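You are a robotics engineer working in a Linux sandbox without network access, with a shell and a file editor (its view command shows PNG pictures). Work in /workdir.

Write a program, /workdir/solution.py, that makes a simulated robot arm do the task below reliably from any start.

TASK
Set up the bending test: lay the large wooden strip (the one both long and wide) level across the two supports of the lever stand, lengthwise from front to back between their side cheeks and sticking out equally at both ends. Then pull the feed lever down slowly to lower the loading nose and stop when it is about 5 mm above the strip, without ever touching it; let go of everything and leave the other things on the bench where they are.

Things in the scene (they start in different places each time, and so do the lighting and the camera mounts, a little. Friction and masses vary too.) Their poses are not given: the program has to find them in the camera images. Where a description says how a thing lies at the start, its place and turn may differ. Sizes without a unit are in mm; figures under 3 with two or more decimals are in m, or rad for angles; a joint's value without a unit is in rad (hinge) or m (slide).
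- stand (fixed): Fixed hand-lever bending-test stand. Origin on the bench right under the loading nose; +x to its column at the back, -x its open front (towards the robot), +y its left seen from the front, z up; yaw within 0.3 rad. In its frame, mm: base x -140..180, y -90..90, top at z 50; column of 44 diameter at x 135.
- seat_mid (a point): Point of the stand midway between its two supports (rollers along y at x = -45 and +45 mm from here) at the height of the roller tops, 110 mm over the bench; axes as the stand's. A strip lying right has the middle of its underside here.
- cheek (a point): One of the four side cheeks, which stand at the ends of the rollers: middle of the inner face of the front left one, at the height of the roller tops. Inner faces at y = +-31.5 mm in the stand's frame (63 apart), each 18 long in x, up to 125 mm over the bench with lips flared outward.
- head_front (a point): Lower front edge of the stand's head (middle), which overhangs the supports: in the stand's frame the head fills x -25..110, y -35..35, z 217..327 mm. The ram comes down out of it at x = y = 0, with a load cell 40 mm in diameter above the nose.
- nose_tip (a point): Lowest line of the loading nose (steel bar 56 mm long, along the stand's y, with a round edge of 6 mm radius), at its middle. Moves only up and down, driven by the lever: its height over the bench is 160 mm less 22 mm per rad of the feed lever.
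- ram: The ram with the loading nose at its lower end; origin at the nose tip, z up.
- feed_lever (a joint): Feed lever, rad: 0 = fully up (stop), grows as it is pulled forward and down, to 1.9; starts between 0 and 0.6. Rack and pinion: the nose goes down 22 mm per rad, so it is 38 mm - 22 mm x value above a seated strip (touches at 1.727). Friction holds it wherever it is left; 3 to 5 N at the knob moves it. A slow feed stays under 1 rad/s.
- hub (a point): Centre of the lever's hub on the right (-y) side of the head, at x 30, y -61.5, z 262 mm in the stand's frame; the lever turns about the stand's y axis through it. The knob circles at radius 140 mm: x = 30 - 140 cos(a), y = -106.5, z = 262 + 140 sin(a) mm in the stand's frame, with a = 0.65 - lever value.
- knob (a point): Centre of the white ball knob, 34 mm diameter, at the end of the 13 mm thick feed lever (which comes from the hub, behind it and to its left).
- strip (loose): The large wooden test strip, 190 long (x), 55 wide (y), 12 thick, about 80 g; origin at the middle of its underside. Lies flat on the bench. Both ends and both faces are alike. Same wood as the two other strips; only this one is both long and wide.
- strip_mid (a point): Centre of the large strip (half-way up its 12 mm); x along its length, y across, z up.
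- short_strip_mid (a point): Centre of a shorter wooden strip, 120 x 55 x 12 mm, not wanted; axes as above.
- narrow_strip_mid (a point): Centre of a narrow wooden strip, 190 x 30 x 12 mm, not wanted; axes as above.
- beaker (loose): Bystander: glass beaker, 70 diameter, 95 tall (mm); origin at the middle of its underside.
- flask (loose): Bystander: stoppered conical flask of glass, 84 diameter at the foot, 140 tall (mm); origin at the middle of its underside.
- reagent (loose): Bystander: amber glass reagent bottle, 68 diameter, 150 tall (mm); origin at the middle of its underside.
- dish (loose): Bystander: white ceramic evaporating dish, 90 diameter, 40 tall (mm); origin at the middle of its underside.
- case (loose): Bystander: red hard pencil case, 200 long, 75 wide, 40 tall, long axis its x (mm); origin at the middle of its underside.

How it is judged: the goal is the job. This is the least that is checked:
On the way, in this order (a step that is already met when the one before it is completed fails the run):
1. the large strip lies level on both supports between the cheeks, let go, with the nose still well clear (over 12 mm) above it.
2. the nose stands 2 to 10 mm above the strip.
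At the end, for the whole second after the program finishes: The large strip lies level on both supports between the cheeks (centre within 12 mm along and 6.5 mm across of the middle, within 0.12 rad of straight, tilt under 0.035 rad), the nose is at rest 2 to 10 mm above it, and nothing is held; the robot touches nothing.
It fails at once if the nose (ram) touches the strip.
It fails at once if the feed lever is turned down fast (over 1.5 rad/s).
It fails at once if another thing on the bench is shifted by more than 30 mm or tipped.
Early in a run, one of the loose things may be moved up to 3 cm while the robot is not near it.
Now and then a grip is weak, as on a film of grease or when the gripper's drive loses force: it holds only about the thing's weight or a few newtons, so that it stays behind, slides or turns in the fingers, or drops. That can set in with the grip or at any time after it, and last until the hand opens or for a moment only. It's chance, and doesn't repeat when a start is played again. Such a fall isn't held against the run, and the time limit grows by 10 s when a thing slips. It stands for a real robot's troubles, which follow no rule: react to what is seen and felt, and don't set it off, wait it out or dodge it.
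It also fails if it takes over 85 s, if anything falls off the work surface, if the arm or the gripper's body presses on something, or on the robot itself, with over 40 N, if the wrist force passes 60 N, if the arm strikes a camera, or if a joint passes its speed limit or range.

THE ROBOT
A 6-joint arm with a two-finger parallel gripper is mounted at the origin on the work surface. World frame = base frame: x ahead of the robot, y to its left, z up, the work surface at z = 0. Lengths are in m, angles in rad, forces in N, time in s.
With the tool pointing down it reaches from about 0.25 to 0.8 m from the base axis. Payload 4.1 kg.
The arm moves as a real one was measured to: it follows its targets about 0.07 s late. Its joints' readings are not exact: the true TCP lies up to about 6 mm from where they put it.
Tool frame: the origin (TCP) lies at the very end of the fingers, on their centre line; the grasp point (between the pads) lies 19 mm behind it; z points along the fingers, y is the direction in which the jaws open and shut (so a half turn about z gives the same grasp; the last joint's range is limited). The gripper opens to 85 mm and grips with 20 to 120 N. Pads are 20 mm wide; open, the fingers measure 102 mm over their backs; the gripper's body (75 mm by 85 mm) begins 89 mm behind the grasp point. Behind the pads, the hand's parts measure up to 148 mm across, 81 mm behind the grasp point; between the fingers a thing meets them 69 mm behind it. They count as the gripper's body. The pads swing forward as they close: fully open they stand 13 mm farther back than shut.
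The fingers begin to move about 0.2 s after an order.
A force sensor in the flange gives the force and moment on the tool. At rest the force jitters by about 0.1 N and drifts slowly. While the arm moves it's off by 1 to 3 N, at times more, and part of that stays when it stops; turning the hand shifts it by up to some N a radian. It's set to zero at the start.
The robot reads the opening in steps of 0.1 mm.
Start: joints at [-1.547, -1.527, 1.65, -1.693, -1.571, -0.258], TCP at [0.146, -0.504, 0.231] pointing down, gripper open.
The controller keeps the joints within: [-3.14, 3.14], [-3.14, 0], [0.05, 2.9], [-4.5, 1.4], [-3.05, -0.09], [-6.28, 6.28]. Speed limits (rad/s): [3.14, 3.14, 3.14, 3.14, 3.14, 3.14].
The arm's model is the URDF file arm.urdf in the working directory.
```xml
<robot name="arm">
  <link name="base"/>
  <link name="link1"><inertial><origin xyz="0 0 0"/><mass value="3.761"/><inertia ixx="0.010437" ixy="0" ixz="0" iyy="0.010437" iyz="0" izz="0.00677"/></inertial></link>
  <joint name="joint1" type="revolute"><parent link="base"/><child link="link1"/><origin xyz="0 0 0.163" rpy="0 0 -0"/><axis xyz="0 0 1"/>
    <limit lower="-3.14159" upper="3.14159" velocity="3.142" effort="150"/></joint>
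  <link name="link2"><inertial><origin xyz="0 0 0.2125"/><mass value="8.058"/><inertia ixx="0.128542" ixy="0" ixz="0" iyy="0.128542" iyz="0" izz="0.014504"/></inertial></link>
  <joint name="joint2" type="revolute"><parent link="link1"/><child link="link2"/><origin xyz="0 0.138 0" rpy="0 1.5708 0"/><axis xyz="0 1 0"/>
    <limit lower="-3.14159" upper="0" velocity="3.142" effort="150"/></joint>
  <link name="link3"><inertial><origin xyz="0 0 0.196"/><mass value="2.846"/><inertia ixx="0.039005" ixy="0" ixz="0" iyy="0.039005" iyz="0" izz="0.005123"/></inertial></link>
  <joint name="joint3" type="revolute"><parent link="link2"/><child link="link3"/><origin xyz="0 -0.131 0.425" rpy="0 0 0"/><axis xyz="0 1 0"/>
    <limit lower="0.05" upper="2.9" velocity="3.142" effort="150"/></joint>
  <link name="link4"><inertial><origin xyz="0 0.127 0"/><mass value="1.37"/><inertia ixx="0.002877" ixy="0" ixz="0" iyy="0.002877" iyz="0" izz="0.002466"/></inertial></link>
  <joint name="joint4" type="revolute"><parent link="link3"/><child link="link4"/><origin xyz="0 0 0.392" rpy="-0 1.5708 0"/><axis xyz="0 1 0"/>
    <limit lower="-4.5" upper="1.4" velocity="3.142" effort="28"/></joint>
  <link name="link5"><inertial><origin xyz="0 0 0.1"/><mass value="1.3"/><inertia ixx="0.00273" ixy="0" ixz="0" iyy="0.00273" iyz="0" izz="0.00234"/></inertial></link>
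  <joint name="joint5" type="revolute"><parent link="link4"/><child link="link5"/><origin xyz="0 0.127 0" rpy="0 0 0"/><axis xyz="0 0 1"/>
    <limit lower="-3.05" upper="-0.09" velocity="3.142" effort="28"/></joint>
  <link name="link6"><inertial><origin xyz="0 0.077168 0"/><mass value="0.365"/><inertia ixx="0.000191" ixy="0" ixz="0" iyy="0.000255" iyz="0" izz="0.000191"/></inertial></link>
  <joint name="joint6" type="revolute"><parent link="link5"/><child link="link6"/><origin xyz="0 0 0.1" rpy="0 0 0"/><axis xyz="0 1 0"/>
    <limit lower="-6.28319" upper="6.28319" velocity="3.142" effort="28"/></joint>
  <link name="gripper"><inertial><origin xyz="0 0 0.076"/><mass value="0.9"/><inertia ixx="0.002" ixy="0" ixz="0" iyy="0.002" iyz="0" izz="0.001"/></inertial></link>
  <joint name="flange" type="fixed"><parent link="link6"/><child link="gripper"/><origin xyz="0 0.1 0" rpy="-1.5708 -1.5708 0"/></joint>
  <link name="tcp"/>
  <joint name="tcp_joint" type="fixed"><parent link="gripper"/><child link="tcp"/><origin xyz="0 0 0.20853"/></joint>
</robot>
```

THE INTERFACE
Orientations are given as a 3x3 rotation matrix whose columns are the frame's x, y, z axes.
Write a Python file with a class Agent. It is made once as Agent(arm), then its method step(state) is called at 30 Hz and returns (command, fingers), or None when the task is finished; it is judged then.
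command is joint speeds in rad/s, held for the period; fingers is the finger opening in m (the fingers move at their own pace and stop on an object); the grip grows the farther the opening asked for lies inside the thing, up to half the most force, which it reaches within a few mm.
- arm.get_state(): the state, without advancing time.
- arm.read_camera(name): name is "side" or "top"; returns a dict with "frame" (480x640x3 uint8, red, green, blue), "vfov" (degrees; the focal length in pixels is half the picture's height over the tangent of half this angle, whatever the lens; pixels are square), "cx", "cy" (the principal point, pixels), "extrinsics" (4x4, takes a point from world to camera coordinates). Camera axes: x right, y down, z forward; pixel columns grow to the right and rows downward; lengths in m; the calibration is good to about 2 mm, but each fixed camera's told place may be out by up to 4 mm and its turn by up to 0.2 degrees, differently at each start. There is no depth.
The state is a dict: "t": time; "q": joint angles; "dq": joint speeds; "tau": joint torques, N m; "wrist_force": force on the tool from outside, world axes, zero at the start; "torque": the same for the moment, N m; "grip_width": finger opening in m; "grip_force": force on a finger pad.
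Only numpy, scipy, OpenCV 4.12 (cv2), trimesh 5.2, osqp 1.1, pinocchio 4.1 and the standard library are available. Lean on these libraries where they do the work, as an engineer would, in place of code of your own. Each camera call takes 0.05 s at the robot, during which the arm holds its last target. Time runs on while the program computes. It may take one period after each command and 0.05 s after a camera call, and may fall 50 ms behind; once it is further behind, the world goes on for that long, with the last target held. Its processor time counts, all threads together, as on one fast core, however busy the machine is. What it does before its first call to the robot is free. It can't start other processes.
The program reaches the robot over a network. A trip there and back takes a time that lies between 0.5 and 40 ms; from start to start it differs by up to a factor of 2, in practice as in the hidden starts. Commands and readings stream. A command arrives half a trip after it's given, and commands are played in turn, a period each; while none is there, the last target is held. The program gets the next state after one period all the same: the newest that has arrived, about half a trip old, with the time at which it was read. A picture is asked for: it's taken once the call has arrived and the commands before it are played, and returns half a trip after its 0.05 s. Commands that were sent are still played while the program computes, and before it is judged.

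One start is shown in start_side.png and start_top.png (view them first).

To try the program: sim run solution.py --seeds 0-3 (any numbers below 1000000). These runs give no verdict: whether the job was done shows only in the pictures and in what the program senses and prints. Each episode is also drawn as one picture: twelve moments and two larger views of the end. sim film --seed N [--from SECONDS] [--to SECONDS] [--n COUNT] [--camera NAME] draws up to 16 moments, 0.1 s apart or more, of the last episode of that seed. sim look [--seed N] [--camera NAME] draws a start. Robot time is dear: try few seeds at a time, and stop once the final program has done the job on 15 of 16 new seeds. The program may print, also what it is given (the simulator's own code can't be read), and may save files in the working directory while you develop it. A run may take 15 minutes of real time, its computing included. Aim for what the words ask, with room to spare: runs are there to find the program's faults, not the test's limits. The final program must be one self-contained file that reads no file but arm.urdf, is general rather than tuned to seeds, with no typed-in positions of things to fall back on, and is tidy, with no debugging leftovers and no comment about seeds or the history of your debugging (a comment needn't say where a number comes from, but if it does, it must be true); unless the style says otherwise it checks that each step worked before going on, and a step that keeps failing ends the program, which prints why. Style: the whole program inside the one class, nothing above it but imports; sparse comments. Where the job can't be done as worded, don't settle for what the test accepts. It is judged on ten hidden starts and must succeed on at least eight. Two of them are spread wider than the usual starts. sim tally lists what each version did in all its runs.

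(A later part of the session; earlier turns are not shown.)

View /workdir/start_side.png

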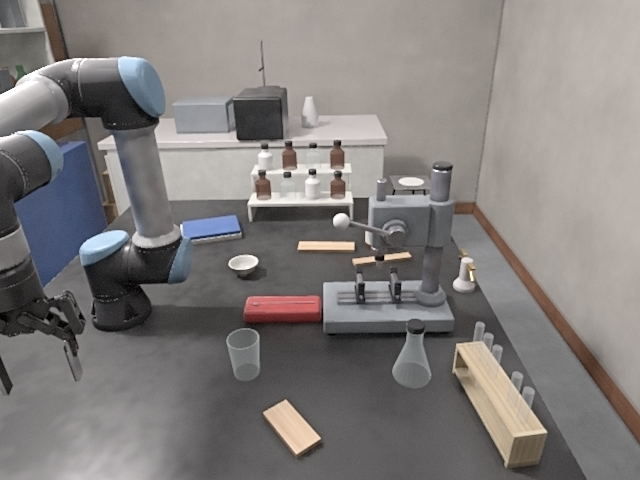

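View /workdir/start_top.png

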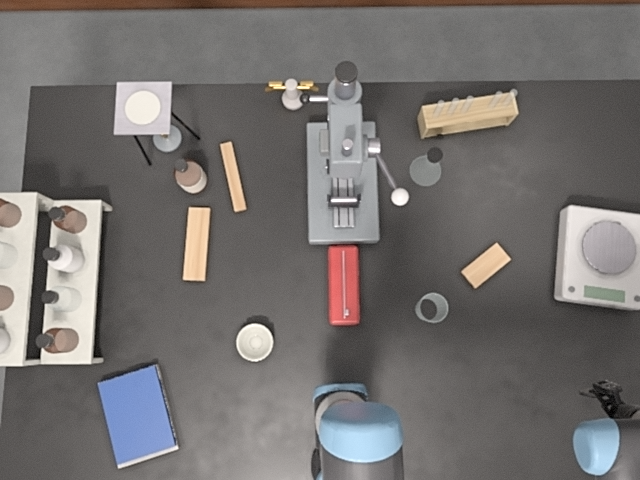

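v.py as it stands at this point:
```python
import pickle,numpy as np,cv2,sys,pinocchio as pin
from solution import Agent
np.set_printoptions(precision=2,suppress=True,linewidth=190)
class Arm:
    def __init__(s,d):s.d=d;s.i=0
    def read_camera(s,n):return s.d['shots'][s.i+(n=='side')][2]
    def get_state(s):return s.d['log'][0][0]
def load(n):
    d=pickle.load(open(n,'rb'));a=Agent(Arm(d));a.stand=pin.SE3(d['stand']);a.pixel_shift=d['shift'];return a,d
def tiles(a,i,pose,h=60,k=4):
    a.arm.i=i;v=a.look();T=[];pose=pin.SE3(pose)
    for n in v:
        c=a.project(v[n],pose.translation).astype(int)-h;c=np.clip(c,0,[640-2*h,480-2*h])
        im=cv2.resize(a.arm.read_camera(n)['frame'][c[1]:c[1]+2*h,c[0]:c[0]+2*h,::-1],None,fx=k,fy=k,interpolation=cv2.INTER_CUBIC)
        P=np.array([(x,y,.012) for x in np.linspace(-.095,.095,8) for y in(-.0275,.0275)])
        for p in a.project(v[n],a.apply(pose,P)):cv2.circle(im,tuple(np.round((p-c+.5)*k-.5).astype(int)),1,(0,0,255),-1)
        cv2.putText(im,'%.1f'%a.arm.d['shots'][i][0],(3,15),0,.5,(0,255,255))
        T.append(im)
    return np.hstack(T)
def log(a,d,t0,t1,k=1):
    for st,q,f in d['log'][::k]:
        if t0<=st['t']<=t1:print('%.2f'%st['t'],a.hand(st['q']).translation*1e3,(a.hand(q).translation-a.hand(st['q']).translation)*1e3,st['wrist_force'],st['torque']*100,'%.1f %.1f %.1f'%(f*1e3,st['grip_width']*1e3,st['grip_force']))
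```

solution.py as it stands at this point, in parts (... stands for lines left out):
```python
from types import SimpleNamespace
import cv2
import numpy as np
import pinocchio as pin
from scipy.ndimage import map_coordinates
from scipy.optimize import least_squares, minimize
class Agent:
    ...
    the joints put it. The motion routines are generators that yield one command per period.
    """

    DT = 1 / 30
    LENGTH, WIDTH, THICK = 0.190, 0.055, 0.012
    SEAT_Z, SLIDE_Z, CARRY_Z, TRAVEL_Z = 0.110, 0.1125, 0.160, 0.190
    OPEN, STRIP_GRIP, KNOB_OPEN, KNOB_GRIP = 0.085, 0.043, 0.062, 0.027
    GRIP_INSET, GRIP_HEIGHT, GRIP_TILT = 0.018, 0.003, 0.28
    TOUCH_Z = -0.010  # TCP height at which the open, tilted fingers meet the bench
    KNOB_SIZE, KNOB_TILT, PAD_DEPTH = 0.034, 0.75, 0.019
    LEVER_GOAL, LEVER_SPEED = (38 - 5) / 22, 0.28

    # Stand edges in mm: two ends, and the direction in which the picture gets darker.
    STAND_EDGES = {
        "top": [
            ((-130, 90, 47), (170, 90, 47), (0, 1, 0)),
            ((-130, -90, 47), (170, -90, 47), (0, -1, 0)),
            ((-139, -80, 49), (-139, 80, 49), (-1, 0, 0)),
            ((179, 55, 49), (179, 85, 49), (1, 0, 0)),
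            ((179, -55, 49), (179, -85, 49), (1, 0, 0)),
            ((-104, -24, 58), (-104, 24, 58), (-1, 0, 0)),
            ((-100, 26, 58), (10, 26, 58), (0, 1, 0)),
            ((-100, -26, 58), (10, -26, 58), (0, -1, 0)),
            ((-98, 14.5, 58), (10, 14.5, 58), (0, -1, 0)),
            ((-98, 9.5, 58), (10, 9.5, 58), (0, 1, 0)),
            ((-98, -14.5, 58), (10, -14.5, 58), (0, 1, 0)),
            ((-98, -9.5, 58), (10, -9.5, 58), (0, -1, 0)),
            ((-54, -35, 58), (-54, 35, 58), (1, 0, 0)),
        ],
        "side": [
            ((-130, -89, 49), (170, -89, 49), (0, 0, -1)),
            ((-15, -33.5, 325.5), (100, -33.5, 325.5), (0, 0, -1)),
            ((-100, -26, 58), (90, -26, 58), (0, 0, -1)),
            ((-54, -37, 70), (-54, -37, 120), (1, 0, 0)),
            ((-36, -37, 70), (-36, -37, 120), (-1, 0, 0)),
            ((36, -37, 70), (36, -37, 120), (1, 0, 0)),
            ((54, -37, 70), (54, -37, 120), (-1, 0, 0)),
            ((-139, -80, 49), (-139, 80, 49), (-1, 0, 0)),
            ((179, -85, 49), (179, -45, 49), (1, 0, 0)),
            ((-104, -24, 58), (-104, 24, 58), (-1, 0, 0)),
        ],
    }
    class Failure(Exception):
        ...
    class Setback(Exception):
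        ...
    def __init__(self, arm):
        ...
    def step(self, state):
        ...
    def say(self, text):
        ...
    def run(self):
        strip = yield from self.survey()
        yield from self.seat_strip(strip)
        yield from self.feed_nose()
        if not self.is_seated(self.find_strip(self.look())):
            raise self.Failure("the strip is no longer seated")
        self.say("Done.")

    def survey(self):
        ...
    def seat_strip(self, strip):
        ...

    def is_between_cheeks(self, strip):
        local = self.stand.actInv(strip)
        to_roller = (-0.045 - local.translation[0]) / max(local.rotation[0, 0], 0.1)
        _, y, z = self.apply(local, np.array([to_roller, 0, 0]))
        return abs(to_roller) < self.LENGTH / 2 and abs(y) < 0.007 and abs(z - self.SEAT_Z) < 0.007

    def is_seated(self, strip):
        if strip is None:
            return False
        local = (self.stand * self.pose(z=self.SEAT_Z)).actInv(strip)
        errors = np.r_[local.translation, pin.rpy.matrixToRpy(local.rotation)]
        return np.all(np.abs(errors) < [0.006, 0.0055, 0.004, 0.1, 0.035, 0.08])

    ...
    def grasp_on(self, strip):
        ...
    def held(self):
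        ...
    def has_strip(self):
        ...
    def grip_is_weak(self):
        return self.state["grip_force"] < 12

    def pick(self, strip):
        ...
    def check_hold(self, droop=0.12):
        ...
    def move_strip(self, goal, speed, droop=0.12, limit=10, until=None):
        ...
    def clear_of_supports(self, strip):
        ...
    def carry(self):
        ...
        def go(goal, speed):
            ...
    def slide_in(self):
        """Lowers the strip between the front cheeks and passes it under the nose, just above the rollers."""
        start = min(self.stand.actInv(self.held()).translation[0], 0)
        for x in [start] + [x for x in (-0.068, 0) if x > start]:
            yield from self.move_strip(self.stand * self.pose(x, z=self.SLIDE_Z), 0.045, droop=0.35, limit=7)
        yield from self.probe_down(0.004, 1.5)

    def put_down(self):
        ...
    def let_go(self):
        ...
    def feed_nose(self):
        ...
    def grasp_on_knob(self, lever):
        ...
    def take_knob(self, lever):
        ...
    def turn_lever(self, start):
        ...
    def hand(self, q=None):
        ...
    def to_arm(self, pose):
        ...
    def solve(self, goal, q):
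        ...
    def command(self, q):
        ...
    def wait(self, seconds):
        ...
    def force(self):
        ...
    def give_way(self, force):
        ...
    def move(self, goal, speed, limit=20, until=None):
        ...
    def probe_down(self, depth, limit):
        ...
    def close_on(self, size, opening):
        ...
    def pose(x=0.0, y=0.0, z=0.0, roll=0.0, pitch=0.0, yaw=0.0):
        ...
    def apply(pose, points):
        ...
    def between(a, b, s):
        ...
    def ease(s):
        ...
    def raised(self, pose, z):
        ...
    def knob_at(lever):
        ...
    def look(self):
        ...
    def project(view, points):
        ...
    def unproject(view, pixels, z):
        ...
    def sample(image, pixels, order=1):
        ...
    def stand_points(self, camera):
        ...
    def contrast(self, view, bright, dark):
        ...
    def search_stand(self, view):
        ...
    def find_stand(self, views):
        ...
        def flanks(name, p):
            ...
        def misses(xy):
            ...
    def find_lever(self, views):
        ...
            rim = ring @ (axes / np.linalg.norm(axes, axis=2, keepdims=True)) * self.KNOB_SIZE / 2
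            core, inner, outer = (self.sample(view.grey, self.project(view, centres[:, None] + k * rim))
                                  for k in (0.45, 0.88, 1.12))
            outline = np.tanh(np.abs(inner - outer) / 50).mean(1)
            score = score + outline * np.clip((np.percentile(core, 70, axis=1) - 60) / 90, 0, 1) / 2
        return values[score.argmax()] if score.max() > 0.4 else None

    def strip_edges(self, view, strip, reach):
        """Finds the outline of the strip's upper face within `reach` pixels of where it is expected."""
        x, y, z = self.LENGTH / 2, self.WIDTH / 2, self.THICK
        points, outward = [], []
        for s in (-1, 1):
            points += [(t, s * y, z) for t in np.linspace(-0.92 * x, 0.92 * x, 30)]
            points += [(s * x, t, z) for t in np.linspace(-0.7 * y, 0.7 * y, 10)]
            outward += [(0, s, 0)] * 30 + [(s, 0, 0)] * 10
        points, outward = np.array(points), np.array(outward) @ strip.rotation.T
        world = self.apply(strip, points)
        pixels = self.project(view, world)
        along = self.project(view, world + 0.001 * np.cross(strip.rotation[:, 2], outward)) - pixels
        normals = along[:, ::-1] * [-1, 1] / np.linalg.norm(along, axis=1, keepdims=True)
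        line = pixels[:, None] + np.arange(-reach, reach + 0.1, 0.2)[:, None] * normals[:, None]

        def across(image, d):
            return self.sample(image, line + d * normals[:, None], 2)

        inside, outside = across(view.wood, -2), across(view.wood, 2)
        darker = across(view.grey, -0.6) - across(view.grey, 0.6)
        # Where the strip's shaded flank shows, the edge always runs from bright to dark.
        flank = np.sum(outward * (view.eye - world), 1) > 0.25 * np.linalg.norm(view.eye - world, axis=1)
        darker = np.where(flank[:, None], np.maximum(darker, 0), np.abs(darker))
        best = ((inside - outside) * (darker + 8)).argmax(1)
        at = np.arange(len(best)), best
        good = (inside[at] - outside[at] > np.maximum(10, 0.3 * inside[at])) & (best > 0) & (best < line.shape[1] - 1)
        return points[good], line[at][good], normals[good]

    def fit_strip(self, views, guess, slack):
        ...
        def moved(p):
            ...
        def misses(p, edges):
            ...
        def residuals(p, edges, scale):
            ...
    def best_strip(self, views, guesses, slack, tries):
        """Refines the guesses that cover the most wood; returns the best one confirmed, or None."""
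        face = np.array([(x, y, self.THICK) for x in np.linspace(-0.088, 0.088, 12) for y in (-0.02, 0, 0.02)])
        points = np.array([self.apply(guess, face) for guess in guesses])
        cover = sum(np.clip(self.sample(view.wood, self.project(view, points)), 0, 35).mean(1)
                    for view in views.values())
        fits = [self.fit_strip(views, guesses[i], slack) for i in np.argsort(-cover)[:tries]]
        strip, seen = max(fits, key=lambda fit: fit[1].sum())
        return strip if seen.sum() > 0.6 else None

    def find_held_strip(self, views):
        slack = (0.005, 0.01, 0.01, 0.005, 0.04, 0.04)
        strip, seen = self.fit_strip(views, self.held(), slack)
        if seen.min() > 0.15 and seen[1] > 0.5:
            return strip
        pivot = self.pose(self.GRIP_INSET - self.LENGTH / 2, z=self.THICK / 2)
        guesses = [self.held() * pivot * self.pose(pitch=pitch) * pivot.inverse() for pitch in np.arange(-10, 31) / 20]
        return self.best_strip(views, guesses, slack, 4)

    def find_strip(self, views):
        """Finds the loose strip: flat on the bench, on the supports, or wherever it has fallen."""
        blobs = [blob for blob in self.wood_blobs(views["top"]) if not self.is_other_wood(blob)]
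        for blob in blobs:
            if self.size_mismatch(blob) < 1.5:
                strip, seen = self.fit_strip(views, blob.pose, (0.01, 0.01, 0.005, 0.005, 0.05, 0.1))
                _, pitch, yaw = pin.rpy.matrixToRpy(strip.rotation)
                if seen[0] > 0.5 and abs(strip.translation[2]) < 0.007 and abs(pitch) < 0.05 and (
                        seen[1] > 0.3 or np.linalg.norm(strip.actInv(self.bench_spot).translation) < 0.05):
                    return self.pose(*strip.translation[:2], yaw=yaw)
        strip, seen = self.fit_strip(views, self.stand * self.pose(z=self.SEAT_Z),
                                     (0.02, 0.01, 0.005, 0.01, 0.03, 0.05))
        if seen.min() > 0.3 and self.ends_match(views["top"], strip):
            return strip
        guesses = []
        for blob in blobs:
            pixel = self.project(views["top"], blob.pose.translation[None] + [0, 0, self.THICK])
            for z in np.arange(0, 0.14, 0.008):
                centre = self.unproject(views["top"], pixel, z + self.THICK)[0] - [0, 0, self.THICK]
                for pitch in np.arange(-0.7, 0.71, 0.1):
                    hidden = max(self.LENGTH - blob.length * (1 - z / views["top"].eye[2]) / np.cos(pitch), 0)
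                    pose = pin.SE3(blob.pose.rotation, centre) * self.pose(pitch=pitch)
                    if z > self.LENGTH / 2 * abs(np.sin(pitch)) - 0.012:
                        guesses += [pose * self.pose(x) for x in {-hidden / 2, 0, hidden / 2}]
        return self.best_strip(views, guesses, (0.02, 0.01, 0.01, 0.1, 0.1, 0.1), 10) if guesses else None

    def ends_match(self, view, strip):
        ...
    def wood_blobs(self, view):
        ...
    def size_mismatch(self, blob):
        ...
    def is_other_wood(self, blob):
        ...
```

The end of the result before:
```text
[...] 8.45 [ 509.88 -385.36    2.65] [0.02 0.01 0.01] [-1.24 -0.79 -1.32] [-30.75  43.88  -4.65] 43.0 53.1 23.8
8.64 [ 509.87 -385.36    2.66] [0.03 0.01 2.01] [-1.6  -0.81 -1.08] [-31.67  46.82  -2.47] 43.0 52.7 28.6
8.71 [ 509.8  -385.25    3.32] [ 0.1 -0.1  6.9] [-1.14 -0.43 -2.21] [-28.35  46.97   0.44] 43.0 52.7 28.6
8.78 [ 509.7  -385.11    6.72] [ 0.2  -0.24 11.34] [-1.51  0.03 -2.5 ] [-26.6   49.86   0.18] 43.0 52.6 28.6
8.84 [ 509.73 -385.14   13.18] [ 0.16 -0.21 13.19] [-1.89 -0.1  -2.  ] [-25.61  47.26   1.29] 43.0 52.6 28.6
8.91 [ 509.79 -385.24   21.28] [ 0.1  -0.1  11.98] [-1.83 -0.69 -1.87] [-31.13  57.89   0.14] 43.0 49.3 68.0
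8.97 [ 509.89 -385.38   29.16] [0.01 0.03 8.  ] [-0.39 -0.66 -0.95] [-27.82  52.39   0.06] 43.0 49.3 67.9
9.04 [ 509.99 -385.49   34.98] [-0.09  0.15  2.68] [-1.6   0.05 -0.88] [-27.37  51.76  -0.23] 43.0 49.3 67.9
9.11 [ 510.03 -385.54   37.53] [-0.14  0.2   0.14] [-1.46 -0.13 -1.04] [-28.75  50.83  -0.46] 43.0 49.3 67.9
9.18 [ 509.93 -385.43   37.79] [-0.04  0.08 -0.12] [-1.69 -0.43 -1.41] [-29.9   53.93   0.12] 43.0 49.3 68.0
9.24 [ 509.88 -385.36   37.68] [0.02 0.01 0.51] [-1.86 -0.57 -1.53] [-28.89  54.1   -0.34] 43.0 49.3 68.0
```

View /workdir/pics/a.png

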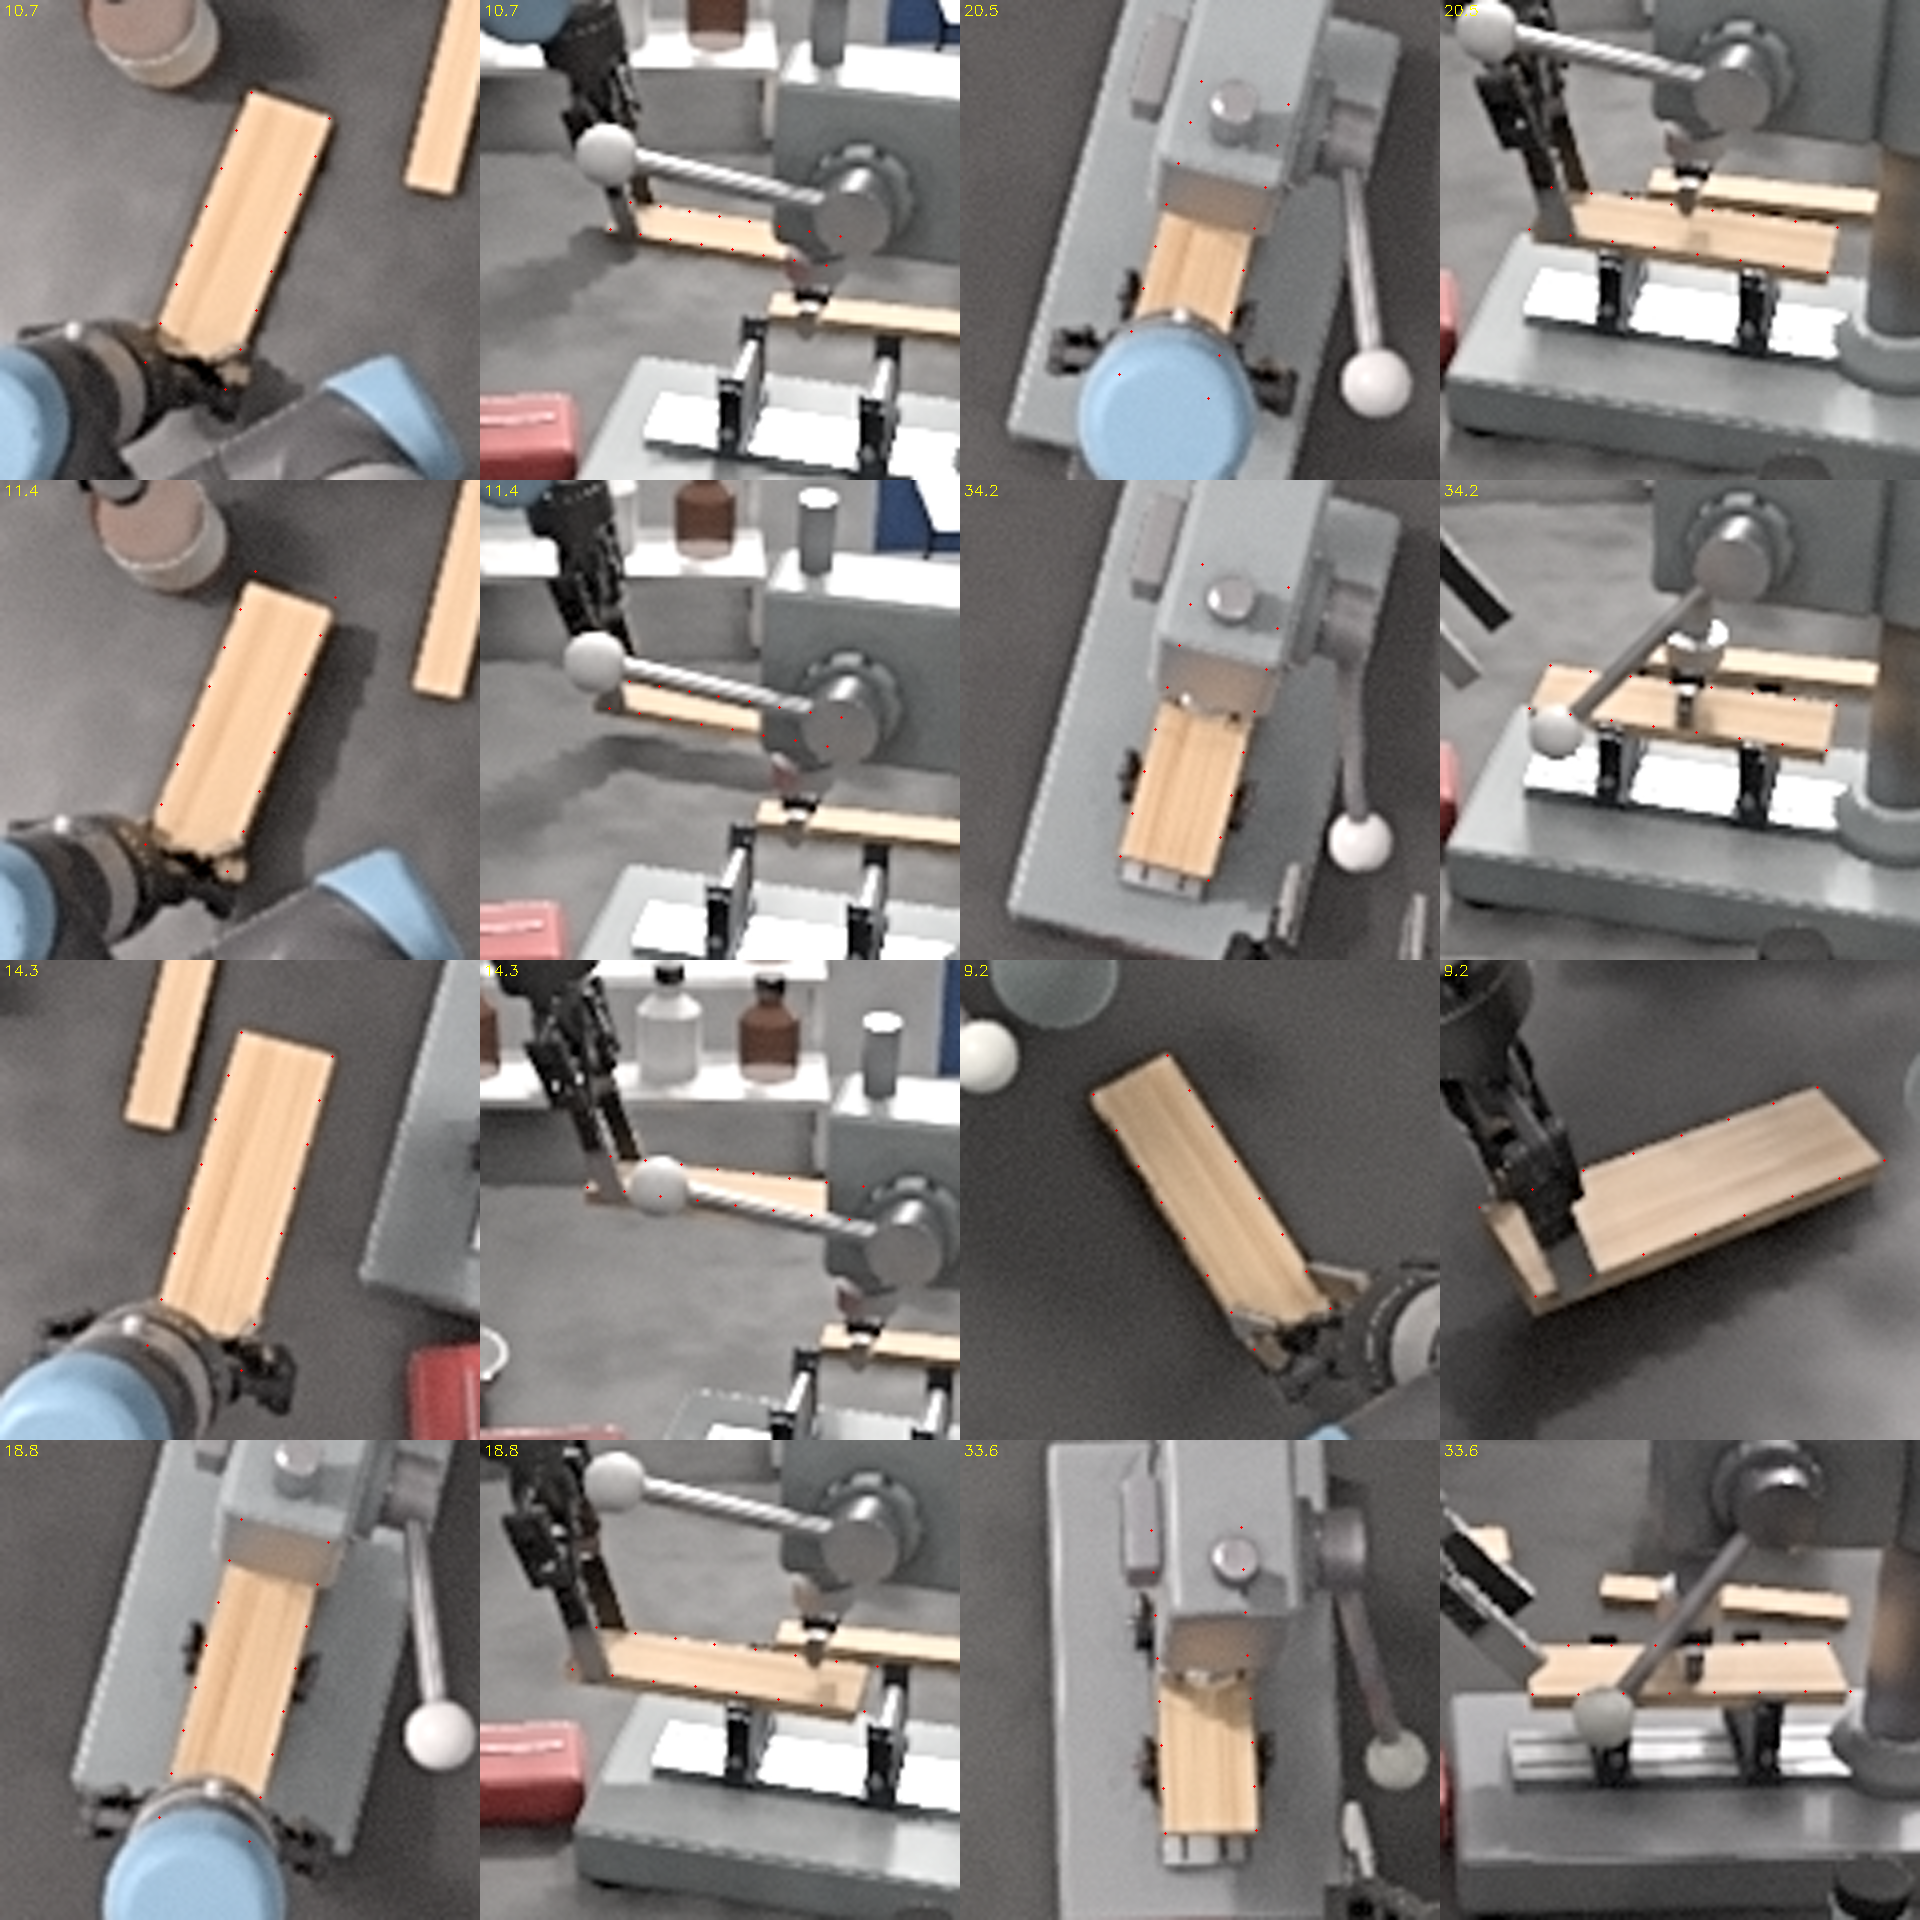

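```bash
cd /workdir; python - <<'E'
s=open('solution.py').read()
def rep(a,b):
    global s
    assert a in s,a
    s=s.replace(a,b)
rep('0.018, 0.003, 0.28','0.018, 0.001, 0.28');rep('0.1125','0.113')
rep('["grip_force"] < 12','["grip_force"] < 35')
rep('''        yield from self.probe_down(0.004, 1.5)
''','''        for _ in range(2):
            if abs(self.stand.actInv(self.held()).translation[0]) > 0.002:
                yield from self.move_strip(self.stand * self.pose(z=self.SLIDE_Z), 0.02, droop=0.35, limit=7)
        yield from self.probe_down(0.008, 1.5)
''')
rep('def is_seated(self, strip):','def is_seated(self, strip, along=0.005):')
rep('[0.006, 0.0055, 0.004, 0.1, 0.035, 0.08]','[along, 0.0055, 0.0055, 0.1, 0.04, 0.08]')
rep('self.is_seated(self.find_strip(self.look())):','self.is_seated(self.find_strip(self.look()), along=0.008):')
rep('''        best = ((inside - outside) * (darker + 8)).argmax(1)
''','''        best = ((inside - outside) * (0.2 + darker / (darker + 50))).argmax(1)
''')
rep('''        return points[good], line''','''        good &= ~self.is_hidden(view, world)
        return points[good], line''')
rep('''    def strip_edges''','''    def is_hidden(self, view, points):
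        """Which points lie behind the stand's head or behind the hand, taken as boxes with a margin."""
        boxes = [(self.stand, (-0.029, -0.039, 0.213), (0.170, 0.039, 0.331)),
                 (self.stand, (0.005, -0.080, 0.237), (0.055, -0.035, 0.287)),
                 (self.hand(), (-0.022, -0.050, -0.110), (0.018, 0.050, 0.0)),
                 (self.hand(), (-0.042, -0.045, -0.370), (0.042, 0.045, -0.105))]
        hidden = np.zeros(len(points), bool)
        for frame, low, high in boxes:
            local, eye = self.apply(frame.inverse(), points), self.apply(frame.inverse(), view.eye)
            t = (np.array([low, high])[:, None] - local) / (eye - local + 1e-12)
            hidden |= np.maximum(t.min(0).max(1), 0) < t.max(0).min(1)
        return hidden

    def strip_edges''')
rep('''        """Refines the guesses that cover the most wood; returns the best one confirmed, or None."""''','''        """Refines the guesses that cover the most wood; returns the best fit."""''')
rep('''        strip, seen = max(fits, key=lambda fit: fit[1].sum())
        return strip if seen.sum() > 0.6 else None
''','''        return max(fits, key=lambda fit: fit[1].sum())
''')
rep('''        if seen.min() > 0.15 and seen[1] > 0.5:''','''        if seen[0] > 0.1 and seen[1] > 0.5:''')
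rep('''        return self.best_strip(views, guesses, slack, 4)
''','''        turned, seen_turned = self.best_strip(views, guesses, slack, 4)
        if seen_turned.sum() > seen.sum() + 0.12:
            strip, seen = turned, seen_turned
        return strip if seen.sum() > 0.45 else None
''')
rep('''        return self.best_strip(views, guesses, (0.02, 0.01, 0.01, 0.1, 0.1, 0.1), 10) if guesses else None
''','''        if not guesses:
            return None
        strip, seen = self.best_strip(views, guesses, (0.02, 0.01, 0.01, 0.1, 0.1, 0.1), 10)
        return strip if seen.sum() > 0.6 else None
''')
open('solution.py','w').write(s)
E
cat > reg.py <<'E'
from v import *
import glob
np.set_printoptions(precision=1)
for n in sys.argv[1:]:
    a,d=load(n);print(n);done=set()
    rel=lambda p:np.r_[a.stand.actInv(p).translation,pin.rpy.matrixToRpy(a.stand.actInv(p).rotation)[1:]]*1e3
    for i,g,r in d['fits']:
        if i in done:continue
        done.add(i);a.arm.i=i;a.q=d['shots'][i][3]
        s,seen=a.fit_strip(a.look(),pin.SE3(g),(0.005,0.01,0.01,0.005,0.04,0.04))
        h=(a.hand()*a.grasp_on(a.pose()).inverse()).actInv(s)
        print('%.1f'%d['shots'][i][0],rel(s),'inhand',np.r_[h.translation,pin.rpy.matrixToRpy(h.rotation)[1:]]*1e3,seen*100)
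E
python reg.py data/r_*.pkl
```

```text
data/r_644_1003.pkl
5.4 [-137.4  358.2   -5.5    3.    -6.4] inhand [ 12.6  15.3 -42.5   3.    2.8] [77.5 63.7]
10.7 [-135.4  362.7   -5.7   14.6  -56.3] inhand [  1.8   4.6  -7.7  14.6 -54.1] [75.  43.8]
11.4 [-135.3  363.1   23.1   14.1  -63.9] inhand [  1.8   5.  -13.8  14.1 -61.7] [75.  33.8]
12.7 [-135.5  362.7  164.6   27.4  -63. ] inhand [  1.7   4.7  -9.5  27.4 -60.9] [72.5 31.2]
14.3 [-131.6  157.1  164.9    2.4   -0.1] inhand [  1.7   1.5  -3.8  20.5 -62.3] [73.8 27.5]
15.8 [-132.    -1.2  158.7  -22.2   -2.7] inhand [  1.7   0.4  -5.7   2.1 -64.7] [73.8 76.2]
16.6 [-119.5    0.2  131.5    0.6   -2.7] inhand [  2.2   0.5  -5.7   2.9 -66.3] [71.2 73.8]
17.4 [-119.9   -0.2  112.2   -3.2    0. ] inhand [  1.8   0.4  -5.7  -0.1 -65.9] [71.2 75. ]
18.8 [-69.2   0.1 112.4   9.5   2.3] inhand [  0.3   0.6  -5.5   8.8 -63.7] [47.5 63.7]
20.5 [ -5.9   0.  112.    1.7  -5. ] inhand [  1.1   0.5  -5.6   2.7 -72.7] [16.2 58.8]
23.8 [ -5.7  -0.2 107.4  -0.2  -0.9] inhand [ 162.   -18.5 -101.6   -0.2 -283.2] [45.  96.2]
34.2 [ -5.8  -0.3 107.5   1.9  -1.2] inhand [ -29.9  111.5 -127.2  471.9   -1.4] [41.2 82.5]
data/r_647_1048.pkl
0.4 [ -22.7  352.2    2.6   -0.9 -314.7] inhand [-728.3  616.1 -424.2  -89.  1258.6] [100. 100.]
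5.4 [  -3.3  336.3    1.9   -6.4 -315. ] inhand [ 25.2  -9.5 -37.2  -6.4   8.9] [ 82.5 100. ]
9.9 [  -0.1  339.5    2.    -0.9 -367.4] inhand [  3.6   2.6   3.8  -0.4 -51.7] [73.8 77.5]
10.6 [  -1.1  339.1   29.2   14.6 -373.7] inhand [  2.7   1.9   1.   15.1 -58. ] [72.5 68.8]
11.8 [  -0.7  339.3  157.4  -11.9 -377.8] inhand [  3.    2.3  -0.5 -11.5 -62.1] [73.8 26.2]
13.4 [ -64.2  168.9  159.9   15.  -185.9] inhand [  6.7   1.9   1.1  15.3 -60.4] [56.2 60. ]
15.0 [-124.4   -0.7  159.1   -5.2    8.5] inhand [  7.8   0.9   0.6  12.5 -58.8] [75.  77.5]
15.7 [-126.2    0.1  134.6   -1.3    3.7] inhand [  8.    0.6   0.7  11.6 -60.7] [76.2 76.2]
16.3 [-125.7   -0.5  115.8    4.5   13.2] inhand [  8.4   0.3   0.6  12.7 -60.1] [76.2 67.5]
17.5 [-71.7   0.4 115.9   4.6   9.5] inhand [  8.1   1.    0.5  13.2 -61.1] [52.5 76.2]
19.0 [ -0.3   0.6 115.5   3.8   5.9] inhand [  9.2   1.7   0.1  14.8 -57.1] [20.  72.5]
22.4 [ -1.4   0.  110.2   0.7  -3. ] inhand [  50.4    0.  -186.8  470.7   -3.3] [47.5 83.8]
data/r_651_984.pkl
5.8 [-181.7  378.2   -0.4   10.5  274.1] inhand [ 22.2  -7.4 -37.4  10.5  -2.8] [81.2 63.7]
11.2 [-180.9  380.5   -0.5   12.7  253. ] inhand [  1.8   2.1  -2.   12.7 -19.6] [72.5 50. ]
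12.0 [-182.3  379.3   34.5    6.5  250.6] inhand [  0.1   1.3  -2.    6.5 -22. ] [73.8 62.5]
13.1 [-181.1  381.9  152.9   37.5  248. ] inhand [  2.    3.5  -9.1  37.5 -24.6] [73.8 57.5]
14.7 [-132.3  158.1  167.9   -7.1    2.8] inhand [  1.2   1.7  -1.8   6.7 -25.7] [73.8 66.2]
16.1 [-131.1   -0.6  160.3   -5.9   -0.7] inhand [  2.2   1.   -1.2   1.3 -25.3] [73.8 75. ]
17.0 [-120.2    0.1  131.8    2.3    0.7] inhand [  2.1   1.1  -1.2   4.3 -22.9] [73.8 70. ]
17.7 [-119.9    0.   112.4    3.1    0.8] inhand [  2.3   1.2  -1.2   4.1 -25.4] [72.5 71.2]
19.2 [-68.5   0.3 112.1   6.9   0.8] inhand [  1.9   1.6  -1.4   6.8 -26.3] [46.2 68.8]
21.0 [ -1.2   0.4 111.9   0.1  -2.9] inhand [  1.6   2.   -1.7   5.4 -25.5] [17.5 60. ]
24.2 [ -0.6   0.6 110.7   5.4   3.1] inhand [174.4  -0.6 -98.3   5.4 -49.9] [45.  92.5]
33.9 [ -1.1   0.2 110.8   3.8  -6.5] inhand [ -25.5  109.7 -125.6  473.8   -7.3] [45.  81.2]
data/r_667_958.pkl
0.4 [ -47.6 -325.5   -2.1    1.6  285.4] inhand [ -62.5  413.7 -237.6  -76.8 1293.8] [100. 100.]
2.8 [ -48.  -325.6   -2.2    1.5  284.5] inhand [  1.6   1.1 -41.2   1.5   1.7] [71.2 82.5]
7.2 [ -47.1 -324.7   -2.1    1.8  275.9] inhand [ 2.2  1.7 -0.1  2.  -5.1] [75.  77.5]
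7.9 [ -47.8 -324.1   26.2    0.5  273.6] inhand [ 1.7  2.5 -1.9  0.6 -7.4] [73.8 40. ]
9.1 [ -47.9 -323.5  160.4    9.6  272.4] inhand [ 1.8  3.1 -1.   9.8 -8.6] [75.  47.5]
10.6 [ -88.4 -160.9  160.5    5.5  146.2] inhand [ 0.4  4.1 -0.4  2.3 -8.4] [67.5 67.5]
12.0 [-127.1    1.9  158.7    3.7    3.5] inhand [-0.8  5.5 -0.6  7.  -8.6] [70. 45.]
12.7 [-125.9   -0.5  135.5   -5.     7.5] inhand [-0.4  5.3 -0.7  3.4 -5.6] [70. 60.]
13.3 [-126.2   -0.2  116.3    1.8    4.4] inhand [-0.8  5.2 -0.4  7.4 -5.9] [70.  73.8]
14.6 [-71.8   0.3 115.6   0.9   3.5] inhand [-1.6  5.6 -0.6  9.6 -7.7] [46.2 73.8]
16.1 [  0.2   0.3 114.9  -5.   -0.3] inhand [-0.4  5.9 -1.   8.1 -9.4] [13.8 70. ]
19.4 [ -0.4   0.1 109.1  -1.4  -1.7] inhand [  50.7    0.1 -188.3  468.6   -1.9] [50.  98.8]
data/r_672_962.pkl
3.2 [-111.1 -305.4   -0.1    2.7  455.7] inhand [ 14.4 -17.3 -37.1   2.7   3.8] [81.2 81.2]
8.5 [-109.6 -307.4    0.     1.5  471.1] inhand [ 0.4 -2.6 -1.6  1.5 15. ] [75.  72.5]
9.2 [-110.1 -309.4   21.7   32.8  484.2] inhand [ -1.   -4.1 -15.   32.8  28. ] [73.8 33.8]
10.4 [-110.9 -307.1  159.4   83.4  470.6] inhand [ -0.7  -1.8 -10.7  83.4  14.4] [75.  51.2]
11.9 [-133.5 -157.7  159.2   -6.9    0.3] inhand [ -1.7   0.8 -11.1  80.8  14. ] [58.8 57.5]
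13.3 [-131.4    0.9  158.8   -7.1    5.2] inhand [ -0.8   1.8 -12.4  71.6  16.1] [75.  47.5]
14.1 [-120.4   -0.2  131.8    5.     0.3] inhand [ -1.    1.6 -12.3  76.9  18.7] [72.5 72.5]
14.8 [-120.7   -0.2  112.5   -5.2   -2.6] inhand [ -1.3   1.5 -12.1  71.7  16.2] [73.8 75. ]
16.3 [-67.8   0.5 112.2   5.5   3.5] inhand [ -0.8   2.1 -12.2  79.9  22.2] [47.5 75. ]
18.1 [ -1.    0.5 111.8   6.8  -6.1] inhand [ -1.7   2.5 -12.5  84.6  15.8] [17.5 75. ]
21.6 [ -0.8   0.8 106.7   7.7   5.2] inhand [ 196.    11.8 -102.3    7.7  127.2] [ 47.5 100. ]
33.6 [ -0.6   1.  106.7   8.2   7.2] inhand [ -24.9  107.5 -130.5  478.2    8.2] [47.5 67.5]
```

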